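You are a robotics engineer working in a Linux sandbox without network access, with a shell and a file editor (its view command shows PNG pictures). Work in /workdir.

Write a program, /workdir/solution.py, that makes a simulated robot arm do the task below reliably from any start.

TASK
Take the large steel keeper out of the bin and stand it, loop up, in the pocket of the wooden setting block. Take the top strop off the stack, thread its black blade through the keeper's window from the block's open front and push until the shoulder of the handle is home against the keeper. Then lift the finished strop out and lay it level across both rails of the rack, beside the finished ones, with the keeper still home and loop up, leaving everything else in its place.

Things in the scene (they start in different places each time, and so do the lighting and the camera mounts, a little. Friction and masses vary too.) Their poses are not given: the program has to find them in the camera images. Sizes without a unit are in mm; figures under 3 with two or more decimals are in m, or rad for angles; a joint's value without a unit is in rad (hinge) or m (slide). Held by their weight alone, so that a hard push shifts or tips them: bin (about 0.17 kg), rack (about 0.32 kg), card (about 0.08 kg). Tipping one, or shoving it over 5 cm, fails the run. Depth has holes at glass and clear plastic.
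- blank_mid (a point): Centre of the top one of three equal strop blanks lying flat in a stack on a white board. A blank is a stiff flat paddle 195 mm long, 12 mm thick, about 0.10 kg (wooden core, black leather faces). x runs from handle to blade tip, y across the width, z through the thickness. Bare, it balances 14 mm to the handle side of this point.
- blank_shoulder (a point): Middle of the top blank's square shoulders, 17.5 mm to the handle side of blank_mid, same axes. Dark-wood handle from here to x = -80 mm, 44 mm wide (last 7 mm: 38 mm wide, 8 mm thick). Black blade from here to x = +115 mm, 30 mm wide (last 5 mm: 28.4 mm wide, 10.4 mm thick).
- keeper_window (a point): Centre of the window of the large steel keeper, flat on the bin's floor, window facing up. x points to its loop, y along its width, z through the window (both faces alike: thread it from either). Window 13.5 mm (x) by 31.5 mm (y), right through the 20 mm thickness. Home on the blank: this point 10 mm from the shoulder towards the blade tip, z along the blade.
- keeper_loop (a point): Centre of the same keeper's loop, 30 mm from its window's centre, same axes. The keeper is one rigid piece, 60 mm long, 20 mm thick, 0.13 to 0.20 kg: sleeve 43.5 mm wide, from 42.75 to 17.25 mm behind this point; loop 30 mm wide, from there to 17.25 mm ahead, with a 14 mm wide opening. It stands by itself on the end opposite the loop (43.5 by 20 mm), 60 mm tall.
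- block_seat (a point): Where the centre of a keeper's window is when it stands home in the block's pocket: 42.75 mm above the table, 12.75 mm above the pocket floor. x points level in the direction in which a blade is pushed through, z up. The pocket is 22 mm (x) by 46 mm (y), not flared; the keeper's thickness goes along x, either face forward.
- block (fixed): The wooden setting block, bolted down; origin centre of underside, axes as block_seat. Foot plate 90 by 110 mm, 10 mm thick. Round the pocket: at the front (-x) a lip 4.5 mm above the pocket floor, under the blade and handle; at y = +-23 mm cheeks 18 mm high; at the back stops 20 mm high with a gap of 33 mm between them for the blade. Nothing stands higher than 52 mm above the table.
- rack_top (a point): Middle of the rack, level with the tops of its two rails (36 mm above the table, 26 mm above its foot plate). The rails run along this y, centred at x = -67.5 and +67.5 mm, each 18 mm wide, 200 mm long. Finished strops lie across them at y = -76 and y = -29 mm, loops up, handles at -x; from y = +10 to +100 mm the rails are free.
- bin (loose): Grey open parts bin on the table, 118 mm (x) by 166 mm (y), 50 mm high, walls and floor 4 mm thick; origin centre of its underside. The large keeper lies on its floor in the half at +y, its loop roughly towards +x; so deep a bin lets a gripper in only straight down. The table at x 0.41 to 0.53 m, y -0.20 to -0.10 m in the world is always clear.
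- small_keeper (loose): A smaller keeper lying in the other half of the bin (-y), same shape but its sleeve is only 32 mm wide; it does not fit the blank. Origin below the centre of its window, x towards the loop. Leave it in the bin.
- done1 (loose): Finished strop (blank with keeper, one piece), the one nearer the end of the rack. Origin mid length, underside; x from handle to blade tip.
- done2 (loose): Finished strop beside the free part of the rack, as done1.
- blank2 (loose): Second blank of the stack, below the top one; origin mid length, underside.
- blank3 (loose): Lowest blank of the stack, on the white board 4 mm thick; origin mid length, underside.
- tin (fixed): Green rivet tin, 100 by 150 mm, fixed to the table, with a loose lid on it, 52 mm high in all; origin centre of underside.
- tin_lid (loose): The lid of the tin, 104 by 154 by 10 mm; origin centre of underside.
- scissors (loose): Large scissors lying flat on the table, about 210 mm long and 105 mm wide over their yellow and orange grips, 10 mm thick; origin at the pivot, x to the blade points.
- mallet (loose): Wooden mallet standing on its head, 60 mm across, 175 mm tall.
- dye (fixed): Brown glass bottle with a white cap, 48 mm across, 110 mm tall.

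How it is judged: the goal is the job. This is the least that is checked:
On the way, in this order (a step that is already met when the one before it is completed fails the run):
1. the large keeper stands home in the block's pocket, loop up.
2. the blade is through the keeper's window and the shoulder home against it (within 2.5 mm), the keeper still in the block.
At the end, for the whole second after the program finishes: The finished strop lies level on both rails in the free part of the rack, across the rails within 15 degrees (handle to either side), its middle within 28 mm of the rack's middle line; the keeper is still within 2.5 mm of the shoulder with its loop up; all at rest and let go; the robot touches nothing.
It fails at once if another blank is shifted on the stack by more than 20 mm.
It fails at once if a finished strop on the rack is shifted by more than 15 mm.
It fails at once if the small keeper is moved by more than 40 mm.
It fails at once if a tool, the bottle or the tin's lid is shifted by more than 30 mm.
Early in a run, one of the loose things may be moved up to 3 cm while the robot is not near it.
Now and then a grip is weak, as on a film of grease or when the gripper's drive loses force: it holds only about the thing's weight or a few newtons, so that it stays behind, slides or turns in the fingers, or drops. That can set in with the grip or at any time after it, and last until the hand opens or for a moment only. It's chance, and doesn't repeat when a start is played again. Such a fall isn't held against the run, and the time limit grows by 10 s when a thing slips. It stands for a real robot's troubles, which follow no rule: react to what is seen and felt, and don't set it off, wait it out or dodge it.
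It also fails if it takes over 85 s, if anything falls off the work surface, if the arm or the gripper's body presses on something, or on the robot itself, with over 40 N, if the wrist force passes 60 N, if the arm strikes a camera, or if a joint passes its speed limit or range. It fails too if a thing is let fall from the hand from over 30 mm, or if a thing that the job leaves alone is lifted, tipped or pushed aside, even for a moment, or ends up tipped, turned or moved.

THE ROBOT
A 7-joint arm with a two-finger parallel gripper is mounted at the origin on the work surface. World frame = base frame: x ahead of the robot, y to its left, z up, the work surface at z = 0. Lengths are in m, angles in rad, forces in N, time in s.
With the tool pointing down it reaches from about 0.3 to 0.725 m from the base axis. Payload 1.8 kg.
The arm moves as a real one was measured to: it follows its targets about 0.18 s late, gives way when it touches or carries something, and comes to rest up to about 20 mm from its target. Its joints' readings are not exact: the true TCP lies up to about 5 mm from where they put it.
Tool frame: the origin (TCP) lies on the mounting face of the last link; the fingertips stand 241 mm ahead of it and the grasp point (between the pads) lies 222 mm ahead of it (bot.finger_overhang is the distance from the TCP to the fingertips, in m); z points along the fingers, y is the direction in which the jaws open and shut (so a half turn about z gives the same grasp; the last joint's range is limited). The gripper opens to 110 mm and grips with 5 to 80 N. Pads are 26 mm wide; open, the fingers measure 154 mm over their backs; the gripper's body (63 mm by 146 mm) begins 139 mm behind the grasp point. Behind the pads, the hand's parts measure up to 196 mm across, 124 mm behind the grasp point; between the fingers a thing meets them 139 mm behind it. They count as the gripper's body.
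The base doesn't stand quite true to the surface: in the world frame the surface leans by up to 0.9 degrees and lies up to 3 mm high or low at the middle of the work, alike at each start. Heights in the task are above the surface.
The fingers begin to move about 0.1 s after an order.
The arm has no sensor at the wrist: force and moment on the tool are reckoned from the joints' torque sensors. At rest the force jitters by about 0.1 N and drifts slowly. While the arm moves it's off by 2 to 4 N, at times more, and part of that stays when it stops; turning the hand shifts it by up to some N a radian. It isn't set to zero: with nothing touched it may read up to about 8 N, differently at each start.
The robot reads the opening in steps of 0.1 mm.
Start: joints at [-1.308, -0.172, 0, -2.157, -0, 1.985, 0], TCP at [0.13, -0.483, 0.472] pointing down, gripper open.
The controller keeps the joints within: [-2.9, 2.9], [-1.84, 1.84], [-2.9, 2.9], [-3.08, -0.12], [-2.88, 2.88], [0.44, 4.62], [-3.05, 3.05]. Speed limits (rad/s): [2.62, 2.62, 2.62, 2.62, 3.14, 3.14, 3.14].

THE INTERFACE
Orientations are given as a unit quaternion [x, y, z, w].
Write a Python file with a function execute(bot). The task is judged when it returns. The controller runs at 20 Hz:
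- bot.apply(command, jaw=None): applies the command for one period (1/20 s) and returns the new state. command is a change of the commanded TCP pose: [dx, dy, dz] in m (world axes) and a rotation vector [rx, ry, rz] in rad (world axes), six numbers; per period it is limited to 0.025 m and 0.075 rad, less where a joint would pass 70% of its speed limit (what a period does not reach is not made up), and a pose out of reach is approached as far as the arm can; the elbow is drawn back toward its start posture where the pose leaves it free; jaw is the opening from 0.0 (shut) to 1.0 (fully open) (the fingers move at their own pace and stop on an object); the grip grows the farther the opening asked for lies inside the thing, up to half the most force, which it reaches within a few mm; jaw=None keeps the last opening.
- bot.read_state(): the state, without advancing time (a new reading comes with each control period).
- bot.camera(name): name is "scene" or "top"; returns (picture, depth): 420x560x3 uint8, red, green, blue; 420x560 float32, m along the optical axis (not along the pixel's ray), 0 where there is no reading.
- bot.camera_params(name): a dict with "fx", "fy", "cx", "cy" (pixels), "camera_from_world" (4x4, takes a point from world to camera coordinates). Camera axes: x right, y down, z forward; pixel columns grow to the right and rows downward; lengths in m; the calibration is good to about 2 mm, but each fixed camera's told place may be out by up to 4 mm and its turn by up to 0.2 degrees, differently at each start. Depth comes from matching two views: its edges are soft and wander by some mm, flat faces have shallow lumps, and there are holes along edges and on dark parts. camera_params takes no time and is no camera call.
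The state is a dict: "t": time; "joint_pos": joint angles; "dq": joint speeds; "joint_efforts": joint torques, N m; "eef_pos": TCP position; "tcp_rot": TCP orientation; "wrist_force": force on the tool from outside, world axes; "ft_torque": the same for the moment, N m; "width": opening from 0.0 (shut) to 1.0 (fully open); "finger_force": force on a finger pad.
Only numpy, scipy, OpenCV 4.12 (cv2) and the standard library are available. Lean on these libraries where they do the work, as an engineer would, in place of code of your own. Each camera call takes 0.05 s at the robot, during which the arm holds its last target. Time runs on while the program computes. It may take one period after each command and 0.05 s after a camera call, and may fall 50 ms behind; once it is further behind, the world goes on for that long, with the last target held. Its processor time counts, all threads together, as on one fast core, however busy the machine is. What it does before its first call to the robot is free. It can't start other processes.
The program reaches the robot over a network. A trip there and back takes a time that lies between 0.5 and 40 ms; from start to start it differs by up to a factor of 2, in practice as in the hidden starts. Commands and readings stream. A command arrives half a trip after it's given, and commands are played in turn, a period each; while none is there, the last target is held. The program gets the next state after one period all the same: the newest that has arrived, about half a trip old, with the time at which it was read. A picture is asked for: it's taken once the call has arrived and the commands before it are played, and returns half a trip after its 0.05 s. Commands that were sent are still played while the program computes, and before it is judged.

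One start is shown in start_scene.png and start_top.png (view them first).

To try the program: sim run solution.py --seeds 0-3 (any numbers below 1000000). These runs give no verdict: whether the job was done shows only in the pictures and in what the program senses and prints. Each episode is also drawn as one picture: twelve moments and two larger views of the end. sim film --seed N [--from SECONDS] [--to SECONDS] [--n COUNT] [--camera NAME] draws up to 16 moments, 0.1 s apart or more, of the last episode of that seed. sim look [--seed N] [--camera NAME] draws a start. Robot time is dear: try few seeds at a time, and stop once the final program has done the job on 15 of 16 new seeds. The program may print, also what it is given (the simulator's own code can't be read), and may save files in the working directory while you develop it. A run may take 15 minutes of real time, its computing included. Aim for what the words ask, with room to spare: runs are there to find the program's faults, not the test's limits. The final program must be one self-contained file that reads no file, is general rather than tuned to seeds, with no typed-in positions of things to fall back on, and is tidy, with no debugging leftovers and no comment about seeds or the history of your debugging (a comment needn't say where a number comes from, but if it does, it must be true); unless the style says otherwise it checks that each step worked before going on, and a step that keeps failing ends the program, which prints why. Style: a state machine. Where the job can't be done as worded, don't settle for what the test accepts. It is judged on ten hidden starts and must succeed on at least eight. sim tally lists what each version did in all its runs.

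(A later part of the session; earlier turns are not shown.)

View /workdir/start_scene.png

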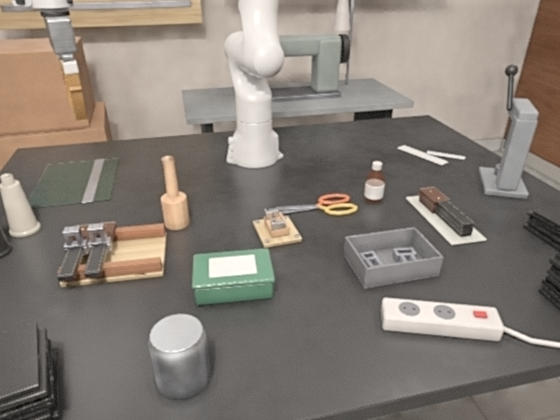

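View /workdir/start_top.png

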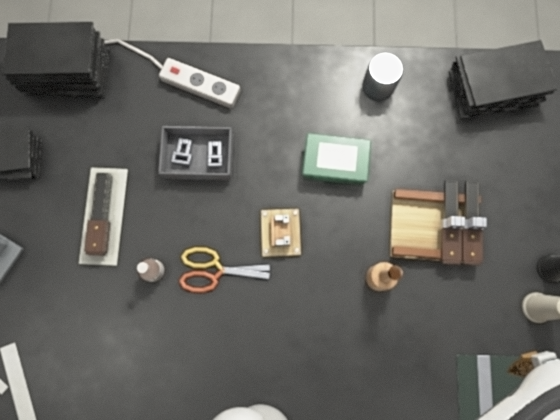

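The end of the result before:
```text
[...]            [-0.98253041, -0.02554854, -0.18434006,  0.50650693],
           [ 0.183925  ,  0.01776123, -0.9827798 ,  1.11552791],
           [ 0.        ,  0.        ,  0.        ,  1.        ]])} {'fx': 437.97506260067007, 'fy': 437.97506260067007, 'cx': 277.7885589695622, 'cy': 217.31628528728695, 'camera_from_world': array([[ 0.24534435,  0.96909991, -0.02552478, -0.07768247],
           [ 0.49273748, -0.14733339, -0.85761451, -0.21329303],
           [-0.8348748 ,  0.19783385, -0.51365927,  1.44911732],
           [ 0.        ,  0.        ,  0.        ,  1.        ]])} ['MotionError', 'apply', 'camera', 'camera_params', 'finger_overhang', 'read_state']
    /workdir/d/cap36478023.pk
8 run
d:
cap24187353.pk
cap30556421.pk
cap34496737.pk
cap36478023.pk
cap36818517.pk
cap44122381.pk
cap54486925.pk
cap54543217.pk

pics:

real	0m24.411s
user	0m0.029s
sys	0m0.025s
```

```bash
cd /workdir; i=0; for n in 44122381 24187353 54486925 30556421 34496737 36818517 54543217 36478023; do mv d/cap$n.pk d/s$i.pk; i=$((i+1)); done
cat > v.py <<'E'
import pickle,numpy as np,cv2
L=[pickle.load(open(f'd/s{i}.pk','rb')) for i in range(8)]
for n in('top','scene'):
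    ims=[D[n][0][0][...,::-1] for D in L]+[np.zeros((420,560,3),np.uint8)]
    cv2.imwrite(f'{n}s.png',np.vstack([np.hstack(ims[i*3:i*3+3]) for i in range(3)]))
E
python3 v.py
```

View /workdir/tops.png

View /workdir/scenes.png

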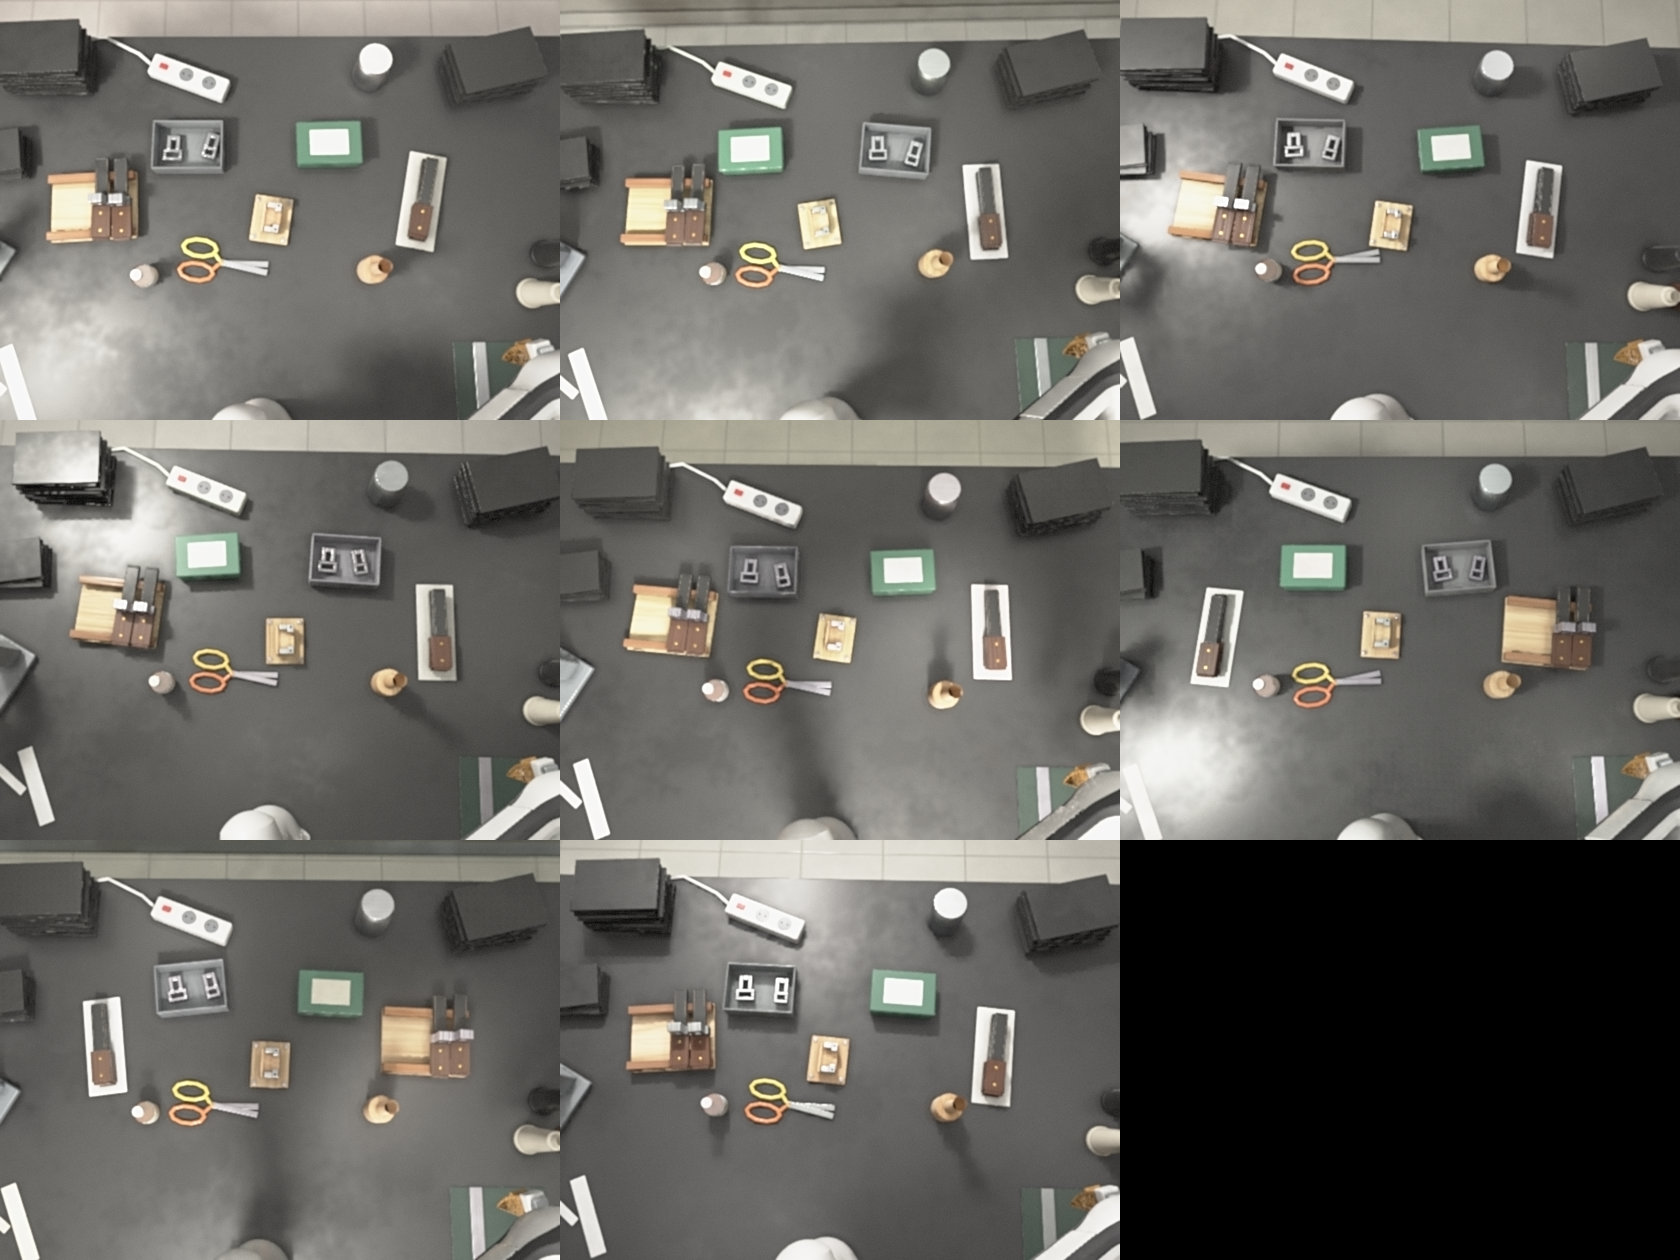

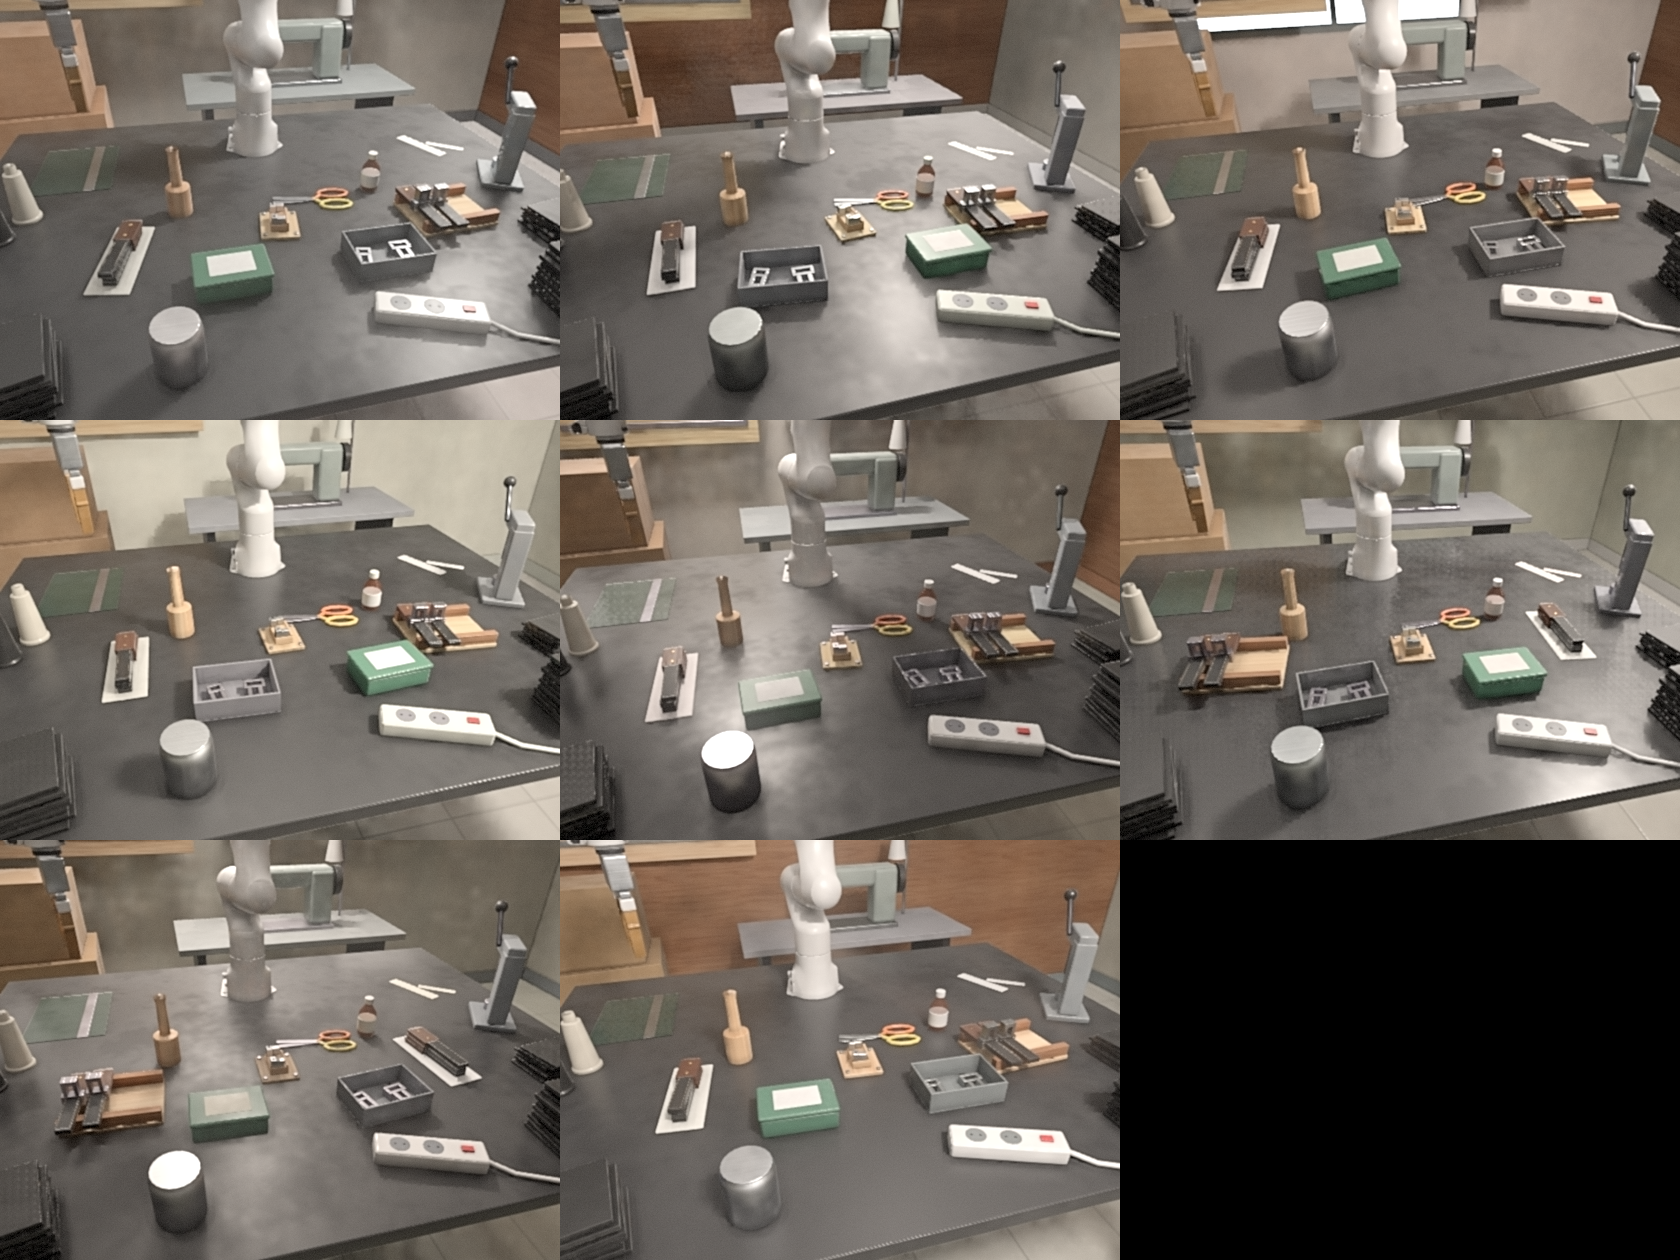

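```bash
cd /workdir; cat > u.py <<'E'
import pickle,numpy as np,cv2
def load(i): return pickle.load(open(f'd/s{i}.pk','rb'))
def proj(p,P):
    T=p['camera_from_world'];c=np.asarray(P)@T[:3,:3].T+T[:3,3]
    return np.stack([c[...,0]/c[...,2]*p['fx']+p['cx'],c[...,1]/c[...,2]*p['fy']+p['cy']],-1)
def cloud(p,d):
    v,u=np.mgrid[:420,:560];c=np.stack([(u-p['cx'])/p['fx']*d,(v-p['cy'])/p['fy']*d,d],-1)
    T=np.linalg.inv(p['camera_from_world']);W=c@T[:3,:3].T+T[:3,3];W[~(d>0)]=np.nan;return W
def crop(im,c,r,s,it=cv2.INTER_CUBIC):
    x,y=int(c[0]),int(c[1]);im=cv2.copyMakeBorder(im,r,r,r,r,0);return cv2.resize(im[y:y+2*r,x:x+2*r],None,fx=s,fy=s,interpolation=it)
def hm(z,lo=-.005,hi=.06):
    o=cv2.applyColorMap(np.clip(np.nan_to_num((z-lo)/(hi-lo)*255),0,255).astype(np.uint8),cv2.COLORMAP_TURBO);o[np.isnan(z)]=0;return o
E
cat > v.py <<'E'
from u import *
rows=[]
for i in range(8):
    D=load(i);r=[]
    for n in('top','scene'):
        p=D[n+'_p'];im=np.mean([a[0] for a in D[n]],0).astype(np.uint8)[...,::-1]
        ds=np.array([a[1] for a in D[n]]);ds[ds==0]=np.nan
        W=cloud(p,np.nanmean(ds,0))
        m=(W[...,0]>.3)&(W[...,0]<.75)&(abs(W[...,1])<.45)&(abs(W[...,2])<.015)
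        Q=W[m]
        for k in range(5):
            co=np.linalg.lstsq(np.c_[Q[:,0]-.5,Q[:,1],np.ones(len(Q))],Q[:,2],rcond=None)[0];e=Q[:,2]-np.c_[Q[:,0]-.5,Q[:,1],np.ones(len(Q))]@co;Q=Q[abs(e)<2.5*e.std()]
        print(i,n,co.round(4),e.std().round(4),'tempstd',np.nanmedian(np.nanstd(ds,0)[m]),np.std([a[0] for a in D[n]],0).mean(),np.linalg.inv(p['camera_from_world'])[:3,3].round(3))
        c=proj(p,[.48,-.01,.03])
        r+=[crop(im,c,36,6),crop(hm(W[...,2]),c,36,6,0)]
    rows.append(np.hstack(r))
cv2.imwrite('a.png',np.vstack(rows[:4]));cv2.imwrite('b.png',np.vstack(rows[4:]))
E
python3 -W ignore v.py
```

View /workdir/a.png

View /workdir/b.png

```text
0 top [-0.0095  0.002   0.0016] 0.0014 tempstd 0.002071789 1.2358689872878053 [ 0.311 -0.045  1.183]
0 scene [-0.0137  0.0033  0.0084] 0.001 tempstd 0.0017263023 1.6046093807338384 [ 1.34  -0.224  0.597]
1 top [-0.0119  0.0047  0.0012] 0.0015 tempstd 0.0021459984 1.2559292612972865 [ 0.296 -0.035  1.206]
1 scene [-0.0098  0.0034  0.0006] 0.0012 tempstd 0.0017381244 1.6298783699014212 [ 1.341 -0.246  0.561]
2 top [-0.0075  0.0005  0.0039] 0.0014 tempstd 0.0021335136 1.2879024574672813 [ 0.306 -0.017  1.209]
2 scene [-0.0088  0.0049 -0.0007] 0.0012 tempstd 0.0018151605 1.610943174728753 [ 1.359 -0.219  0.585]
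3 top [-0.0105 -0.002   0.0031] 0.0015 tempstd 0.0021367203 1.2947679441517352 [ 0.319 -0.034  1.21 ]
3 scene [-0.0101 -0.0004  0.0005] 0.0012 tempstd 0.0018022028 1.4470962048210945 [ 1.358 -0.235  0.586]
4 top [-0.0116  0.0001 -0.0007] 0.0014 tempstd 0.0021736259 1.2696550455919167 [ 0.297 -0.048  1.21 ]
4 scene [-0.0116  0.0022  0.0051] 0.001 tempstd 0.0017683179 1.7213790122605732 [ 1.356 -0.21   0.584]
5 top [-0.01    0.0015  0.0016] 0.0014 tempstd 0.0021208772 1.3096826488502062 [ 0.305 -0.022  1.197]
5 scene [-0.0116 -0.0002  0.0037] 0.001 tempstd 0.001761852 1.5780772517981838 [ 1.345 -0.237  0.584]
6 top [-0.0096 -0.0015  0.0038] 0.0014 tempstd 0.0021038358 1.3030898287985107 [ 0.333 -0.049  1.198]
6 scene [-0.0089  0.0011  0.001 ] 0.0011 tempstd 0.0017602138 1.6663590127089085 [ 1.341 -0.232  0.59 ]
7 top [-0.0081 -0.      0.0017] 0.0014 tempstd 0.0020984374 1.2709362085013292 [ 0.294 -0.043  1.189]
7 scene [-0.0128  0.0011  0.0041] 0.001 tempstd 0.0016966007 1.5685262592959746 [ 1.334 -0.243  0.559]
```

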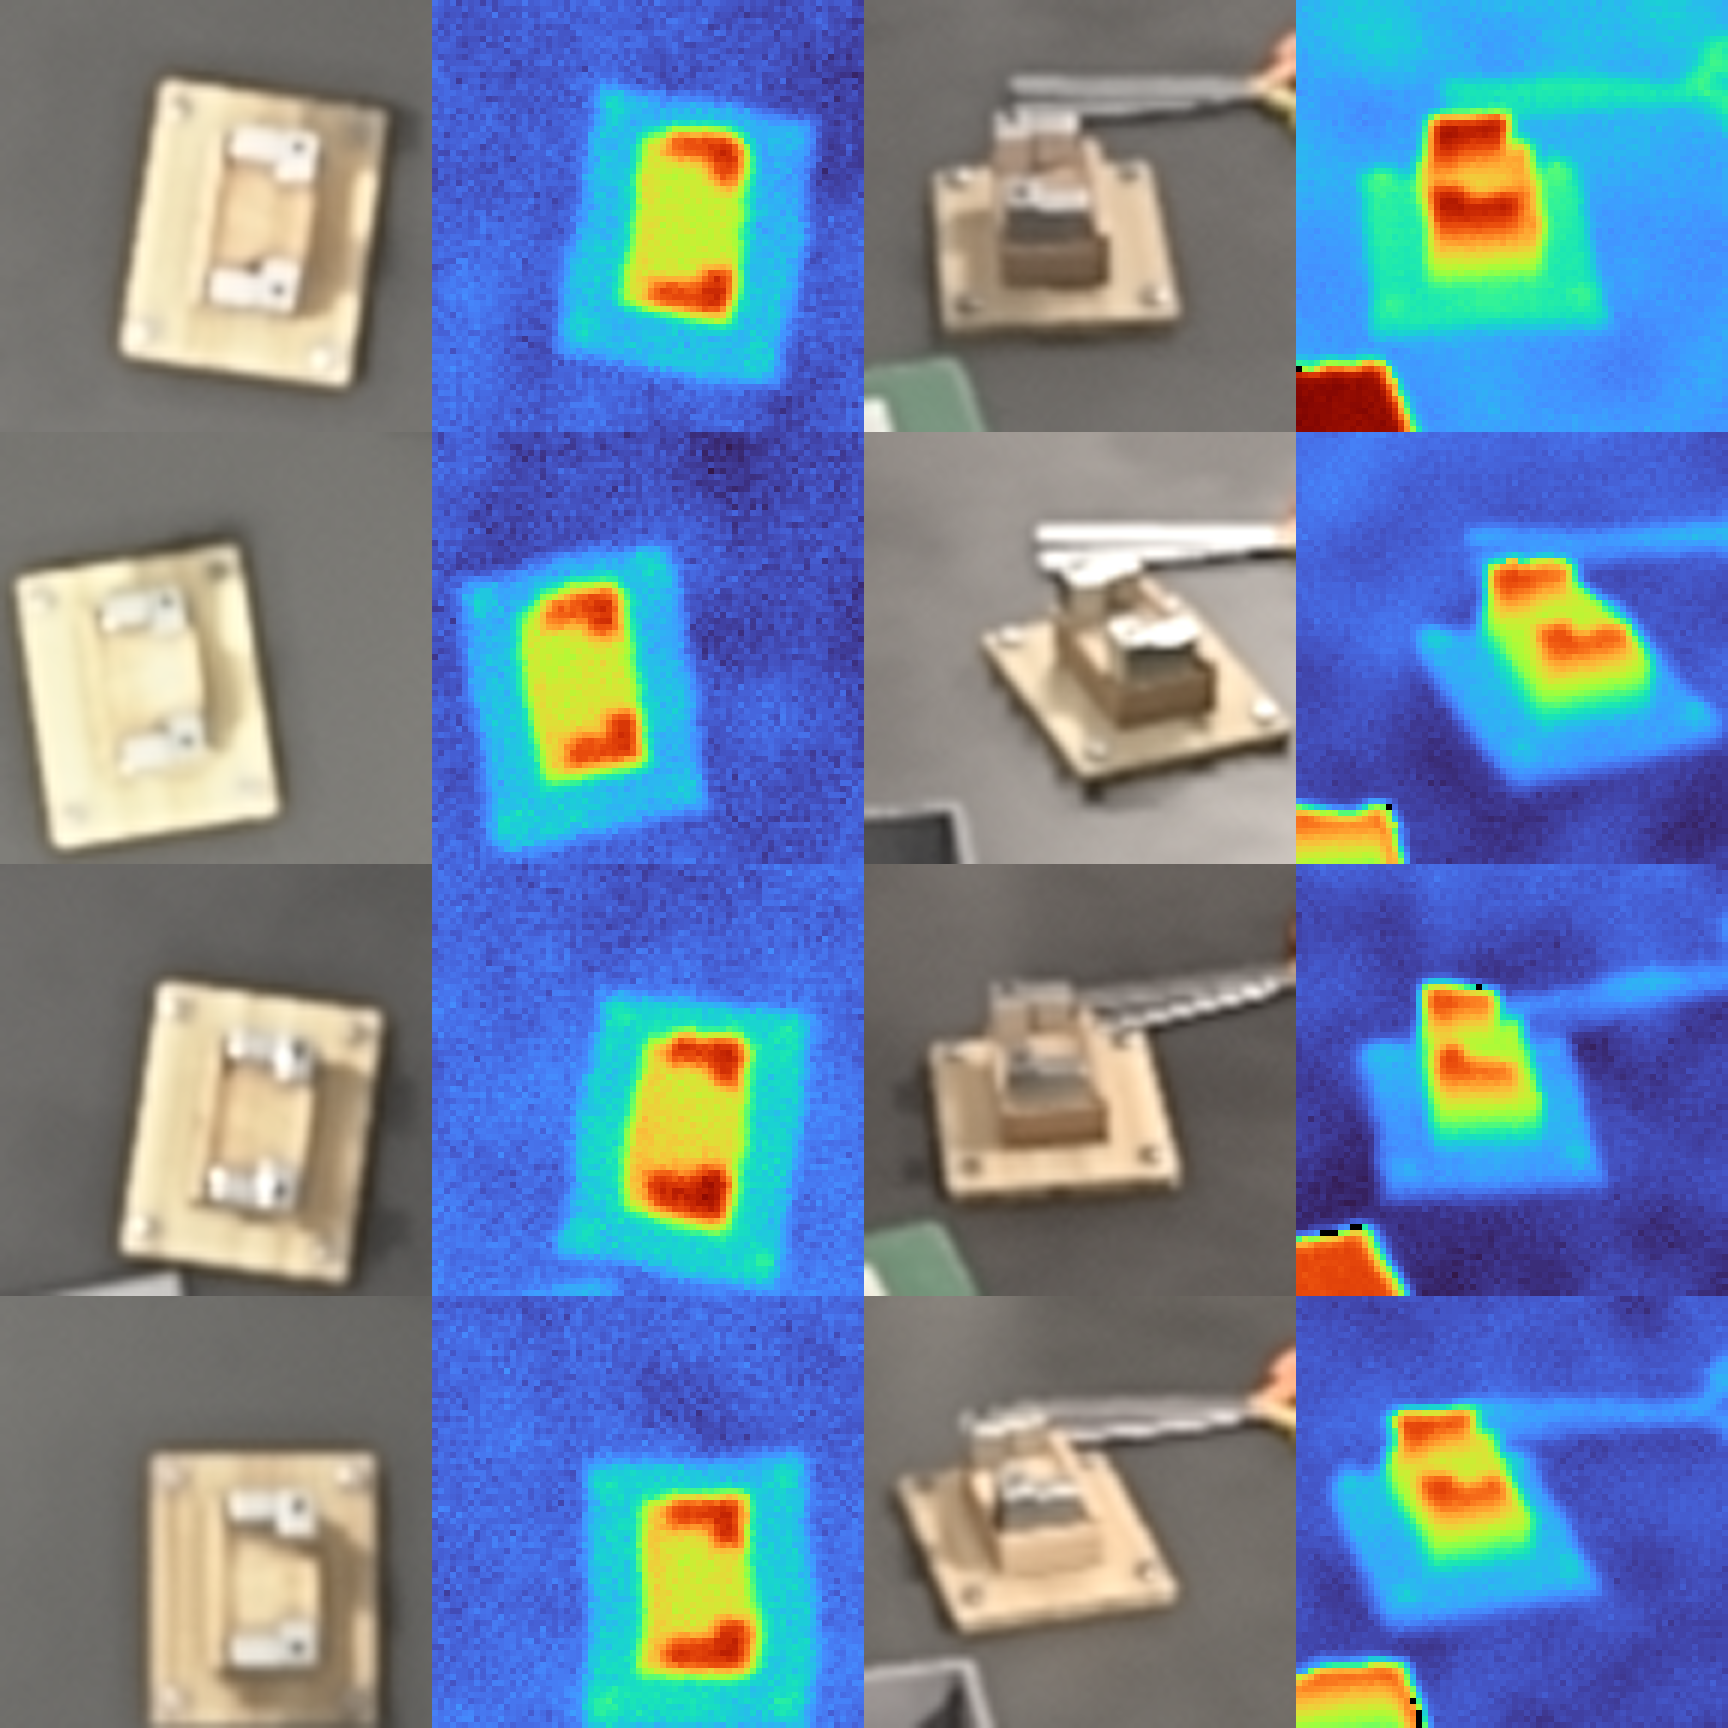

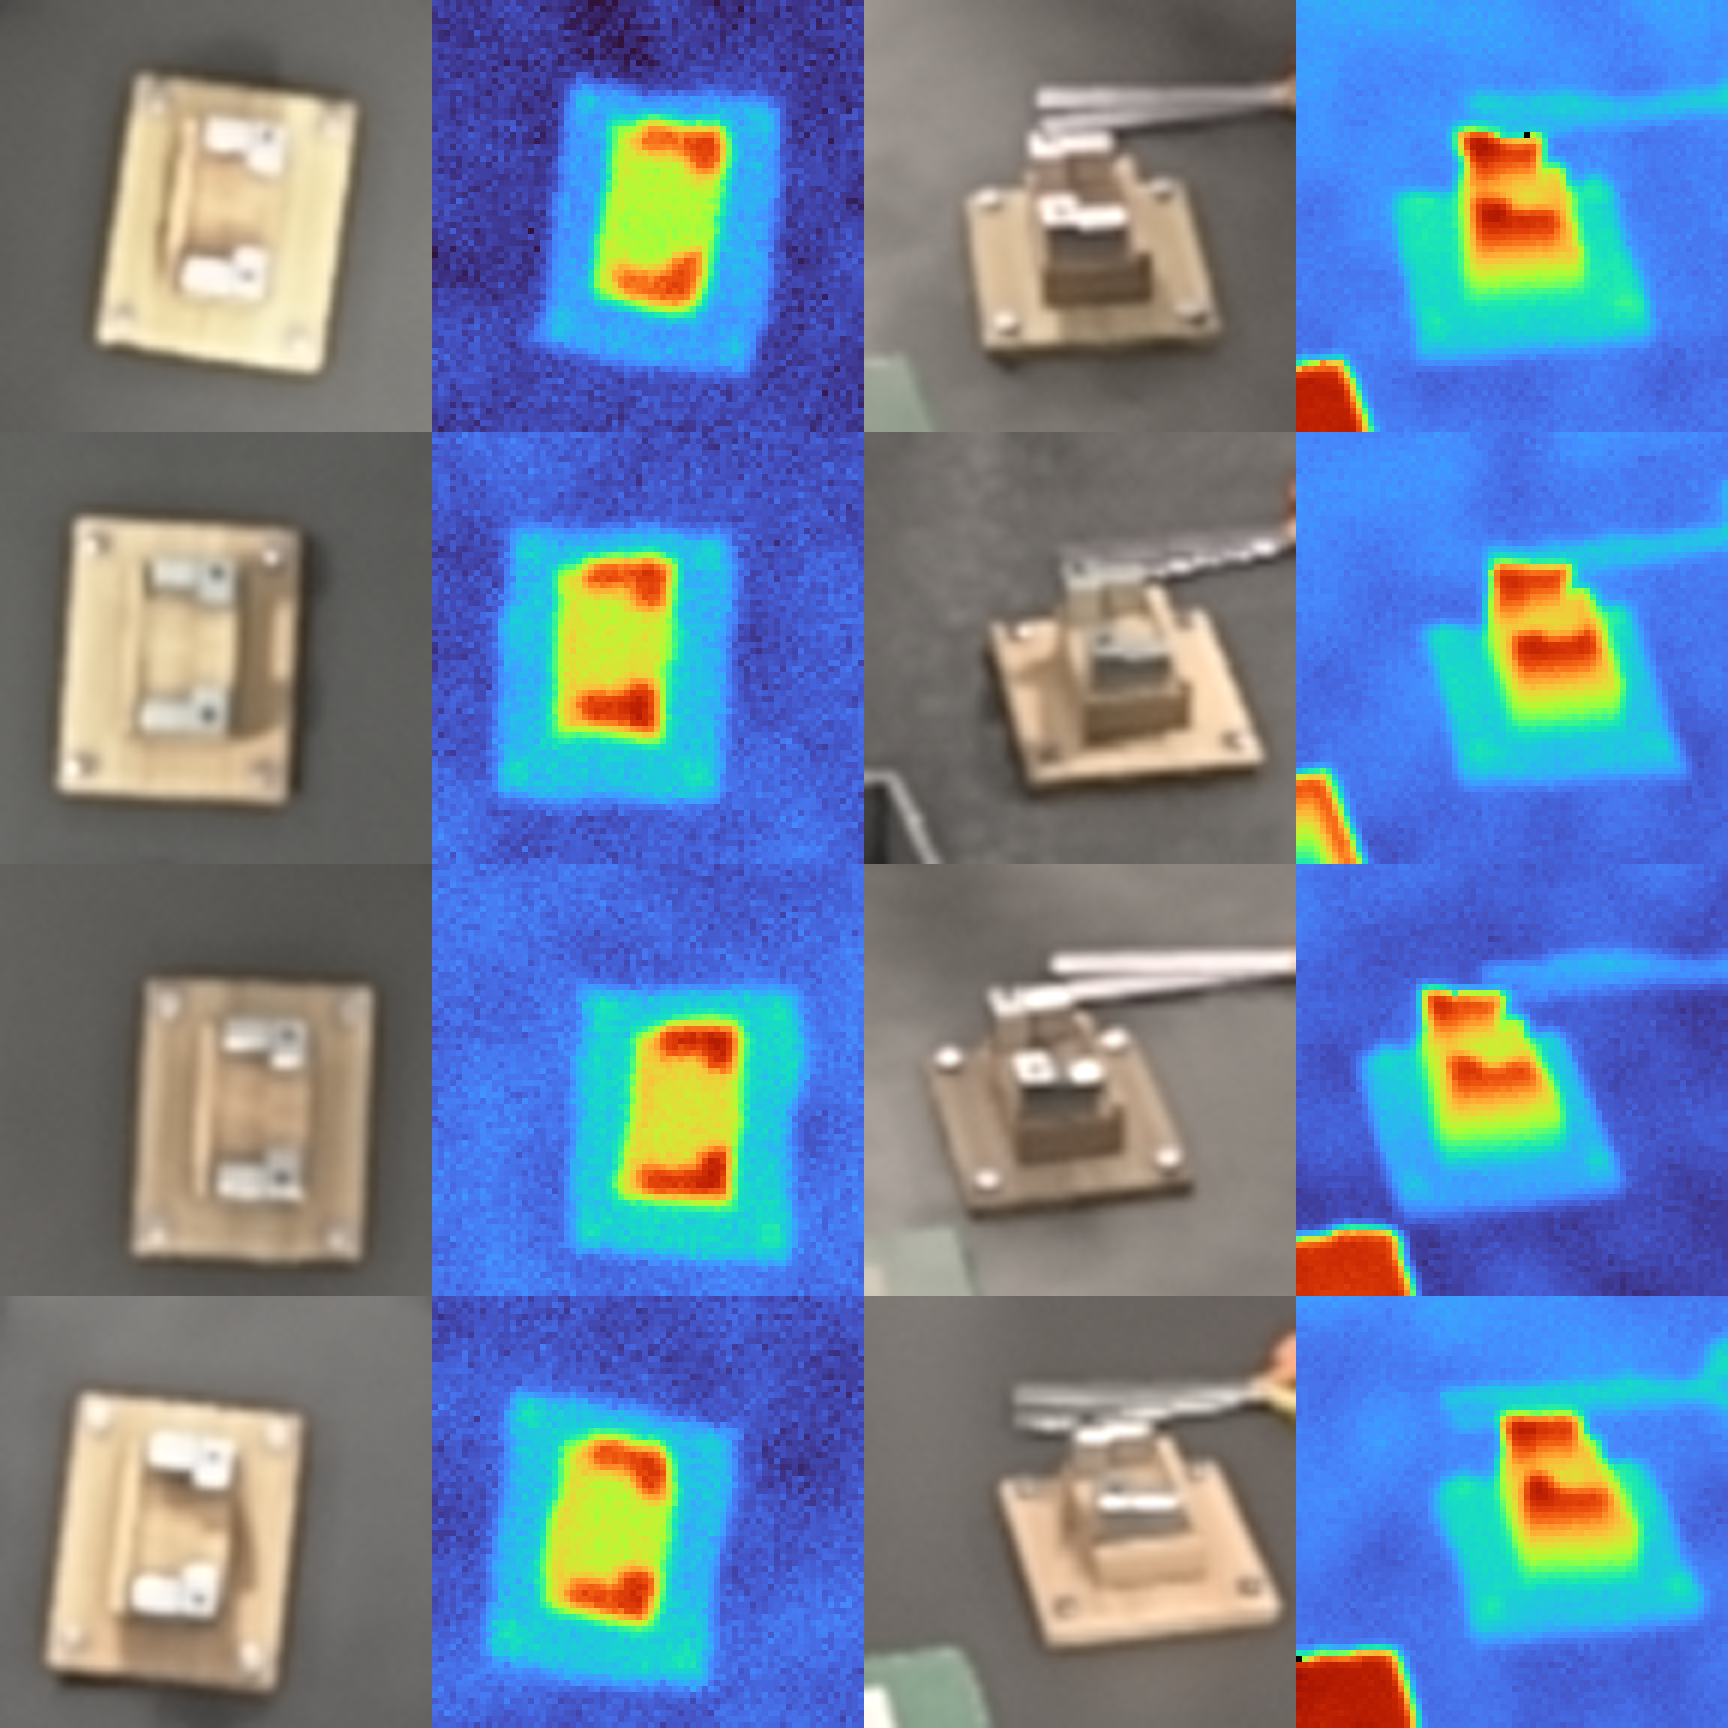

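```bash
cd /workdir; cat > v.py <<'E'
from u import *
rows=[]
C={0:[(188,146),(422,200),(95,205)],2:[(190,143),(420,208),(100,207)],4:[(203,151),(432,212),(110,197)],5:[(338,148),(97,216),(428,210)],6:[(191,147),(105,206),(425,200)]}
for i in C:
    D=load(i);r=[];n='top'
    p=D[n+'_p'];im=np.mean([a[0] for a in D[n]],0).astype(np.uint8)[...,::-1]
    ds=np.array([a[1] for a in D[n]]);ds[ds==0]=np.nan
    W=cloud(p,np.nanmean(ds,0))
    for c,(rr,s) in zip(C[i],[(42,4),(56,3),(56,3)]):
        r+=[crop(im,c,rr,s),crop(hm(W[...,2]),c,rr,s,0)]
    rows.append(np.hstack(r))
cv2.imwrite('a.png',np.vstack(rows))
D=load(3);cv2.imwrite('b.png',np.hstack([crop(D['scene'][0][0][...,::-1],(70,60),60,6),crop(D['top'][0][0][...,::-1],(500,360),60,6)]))
E
python3 -W ignore v.py
```

View /workdir/a.png

View /workdir/b.png

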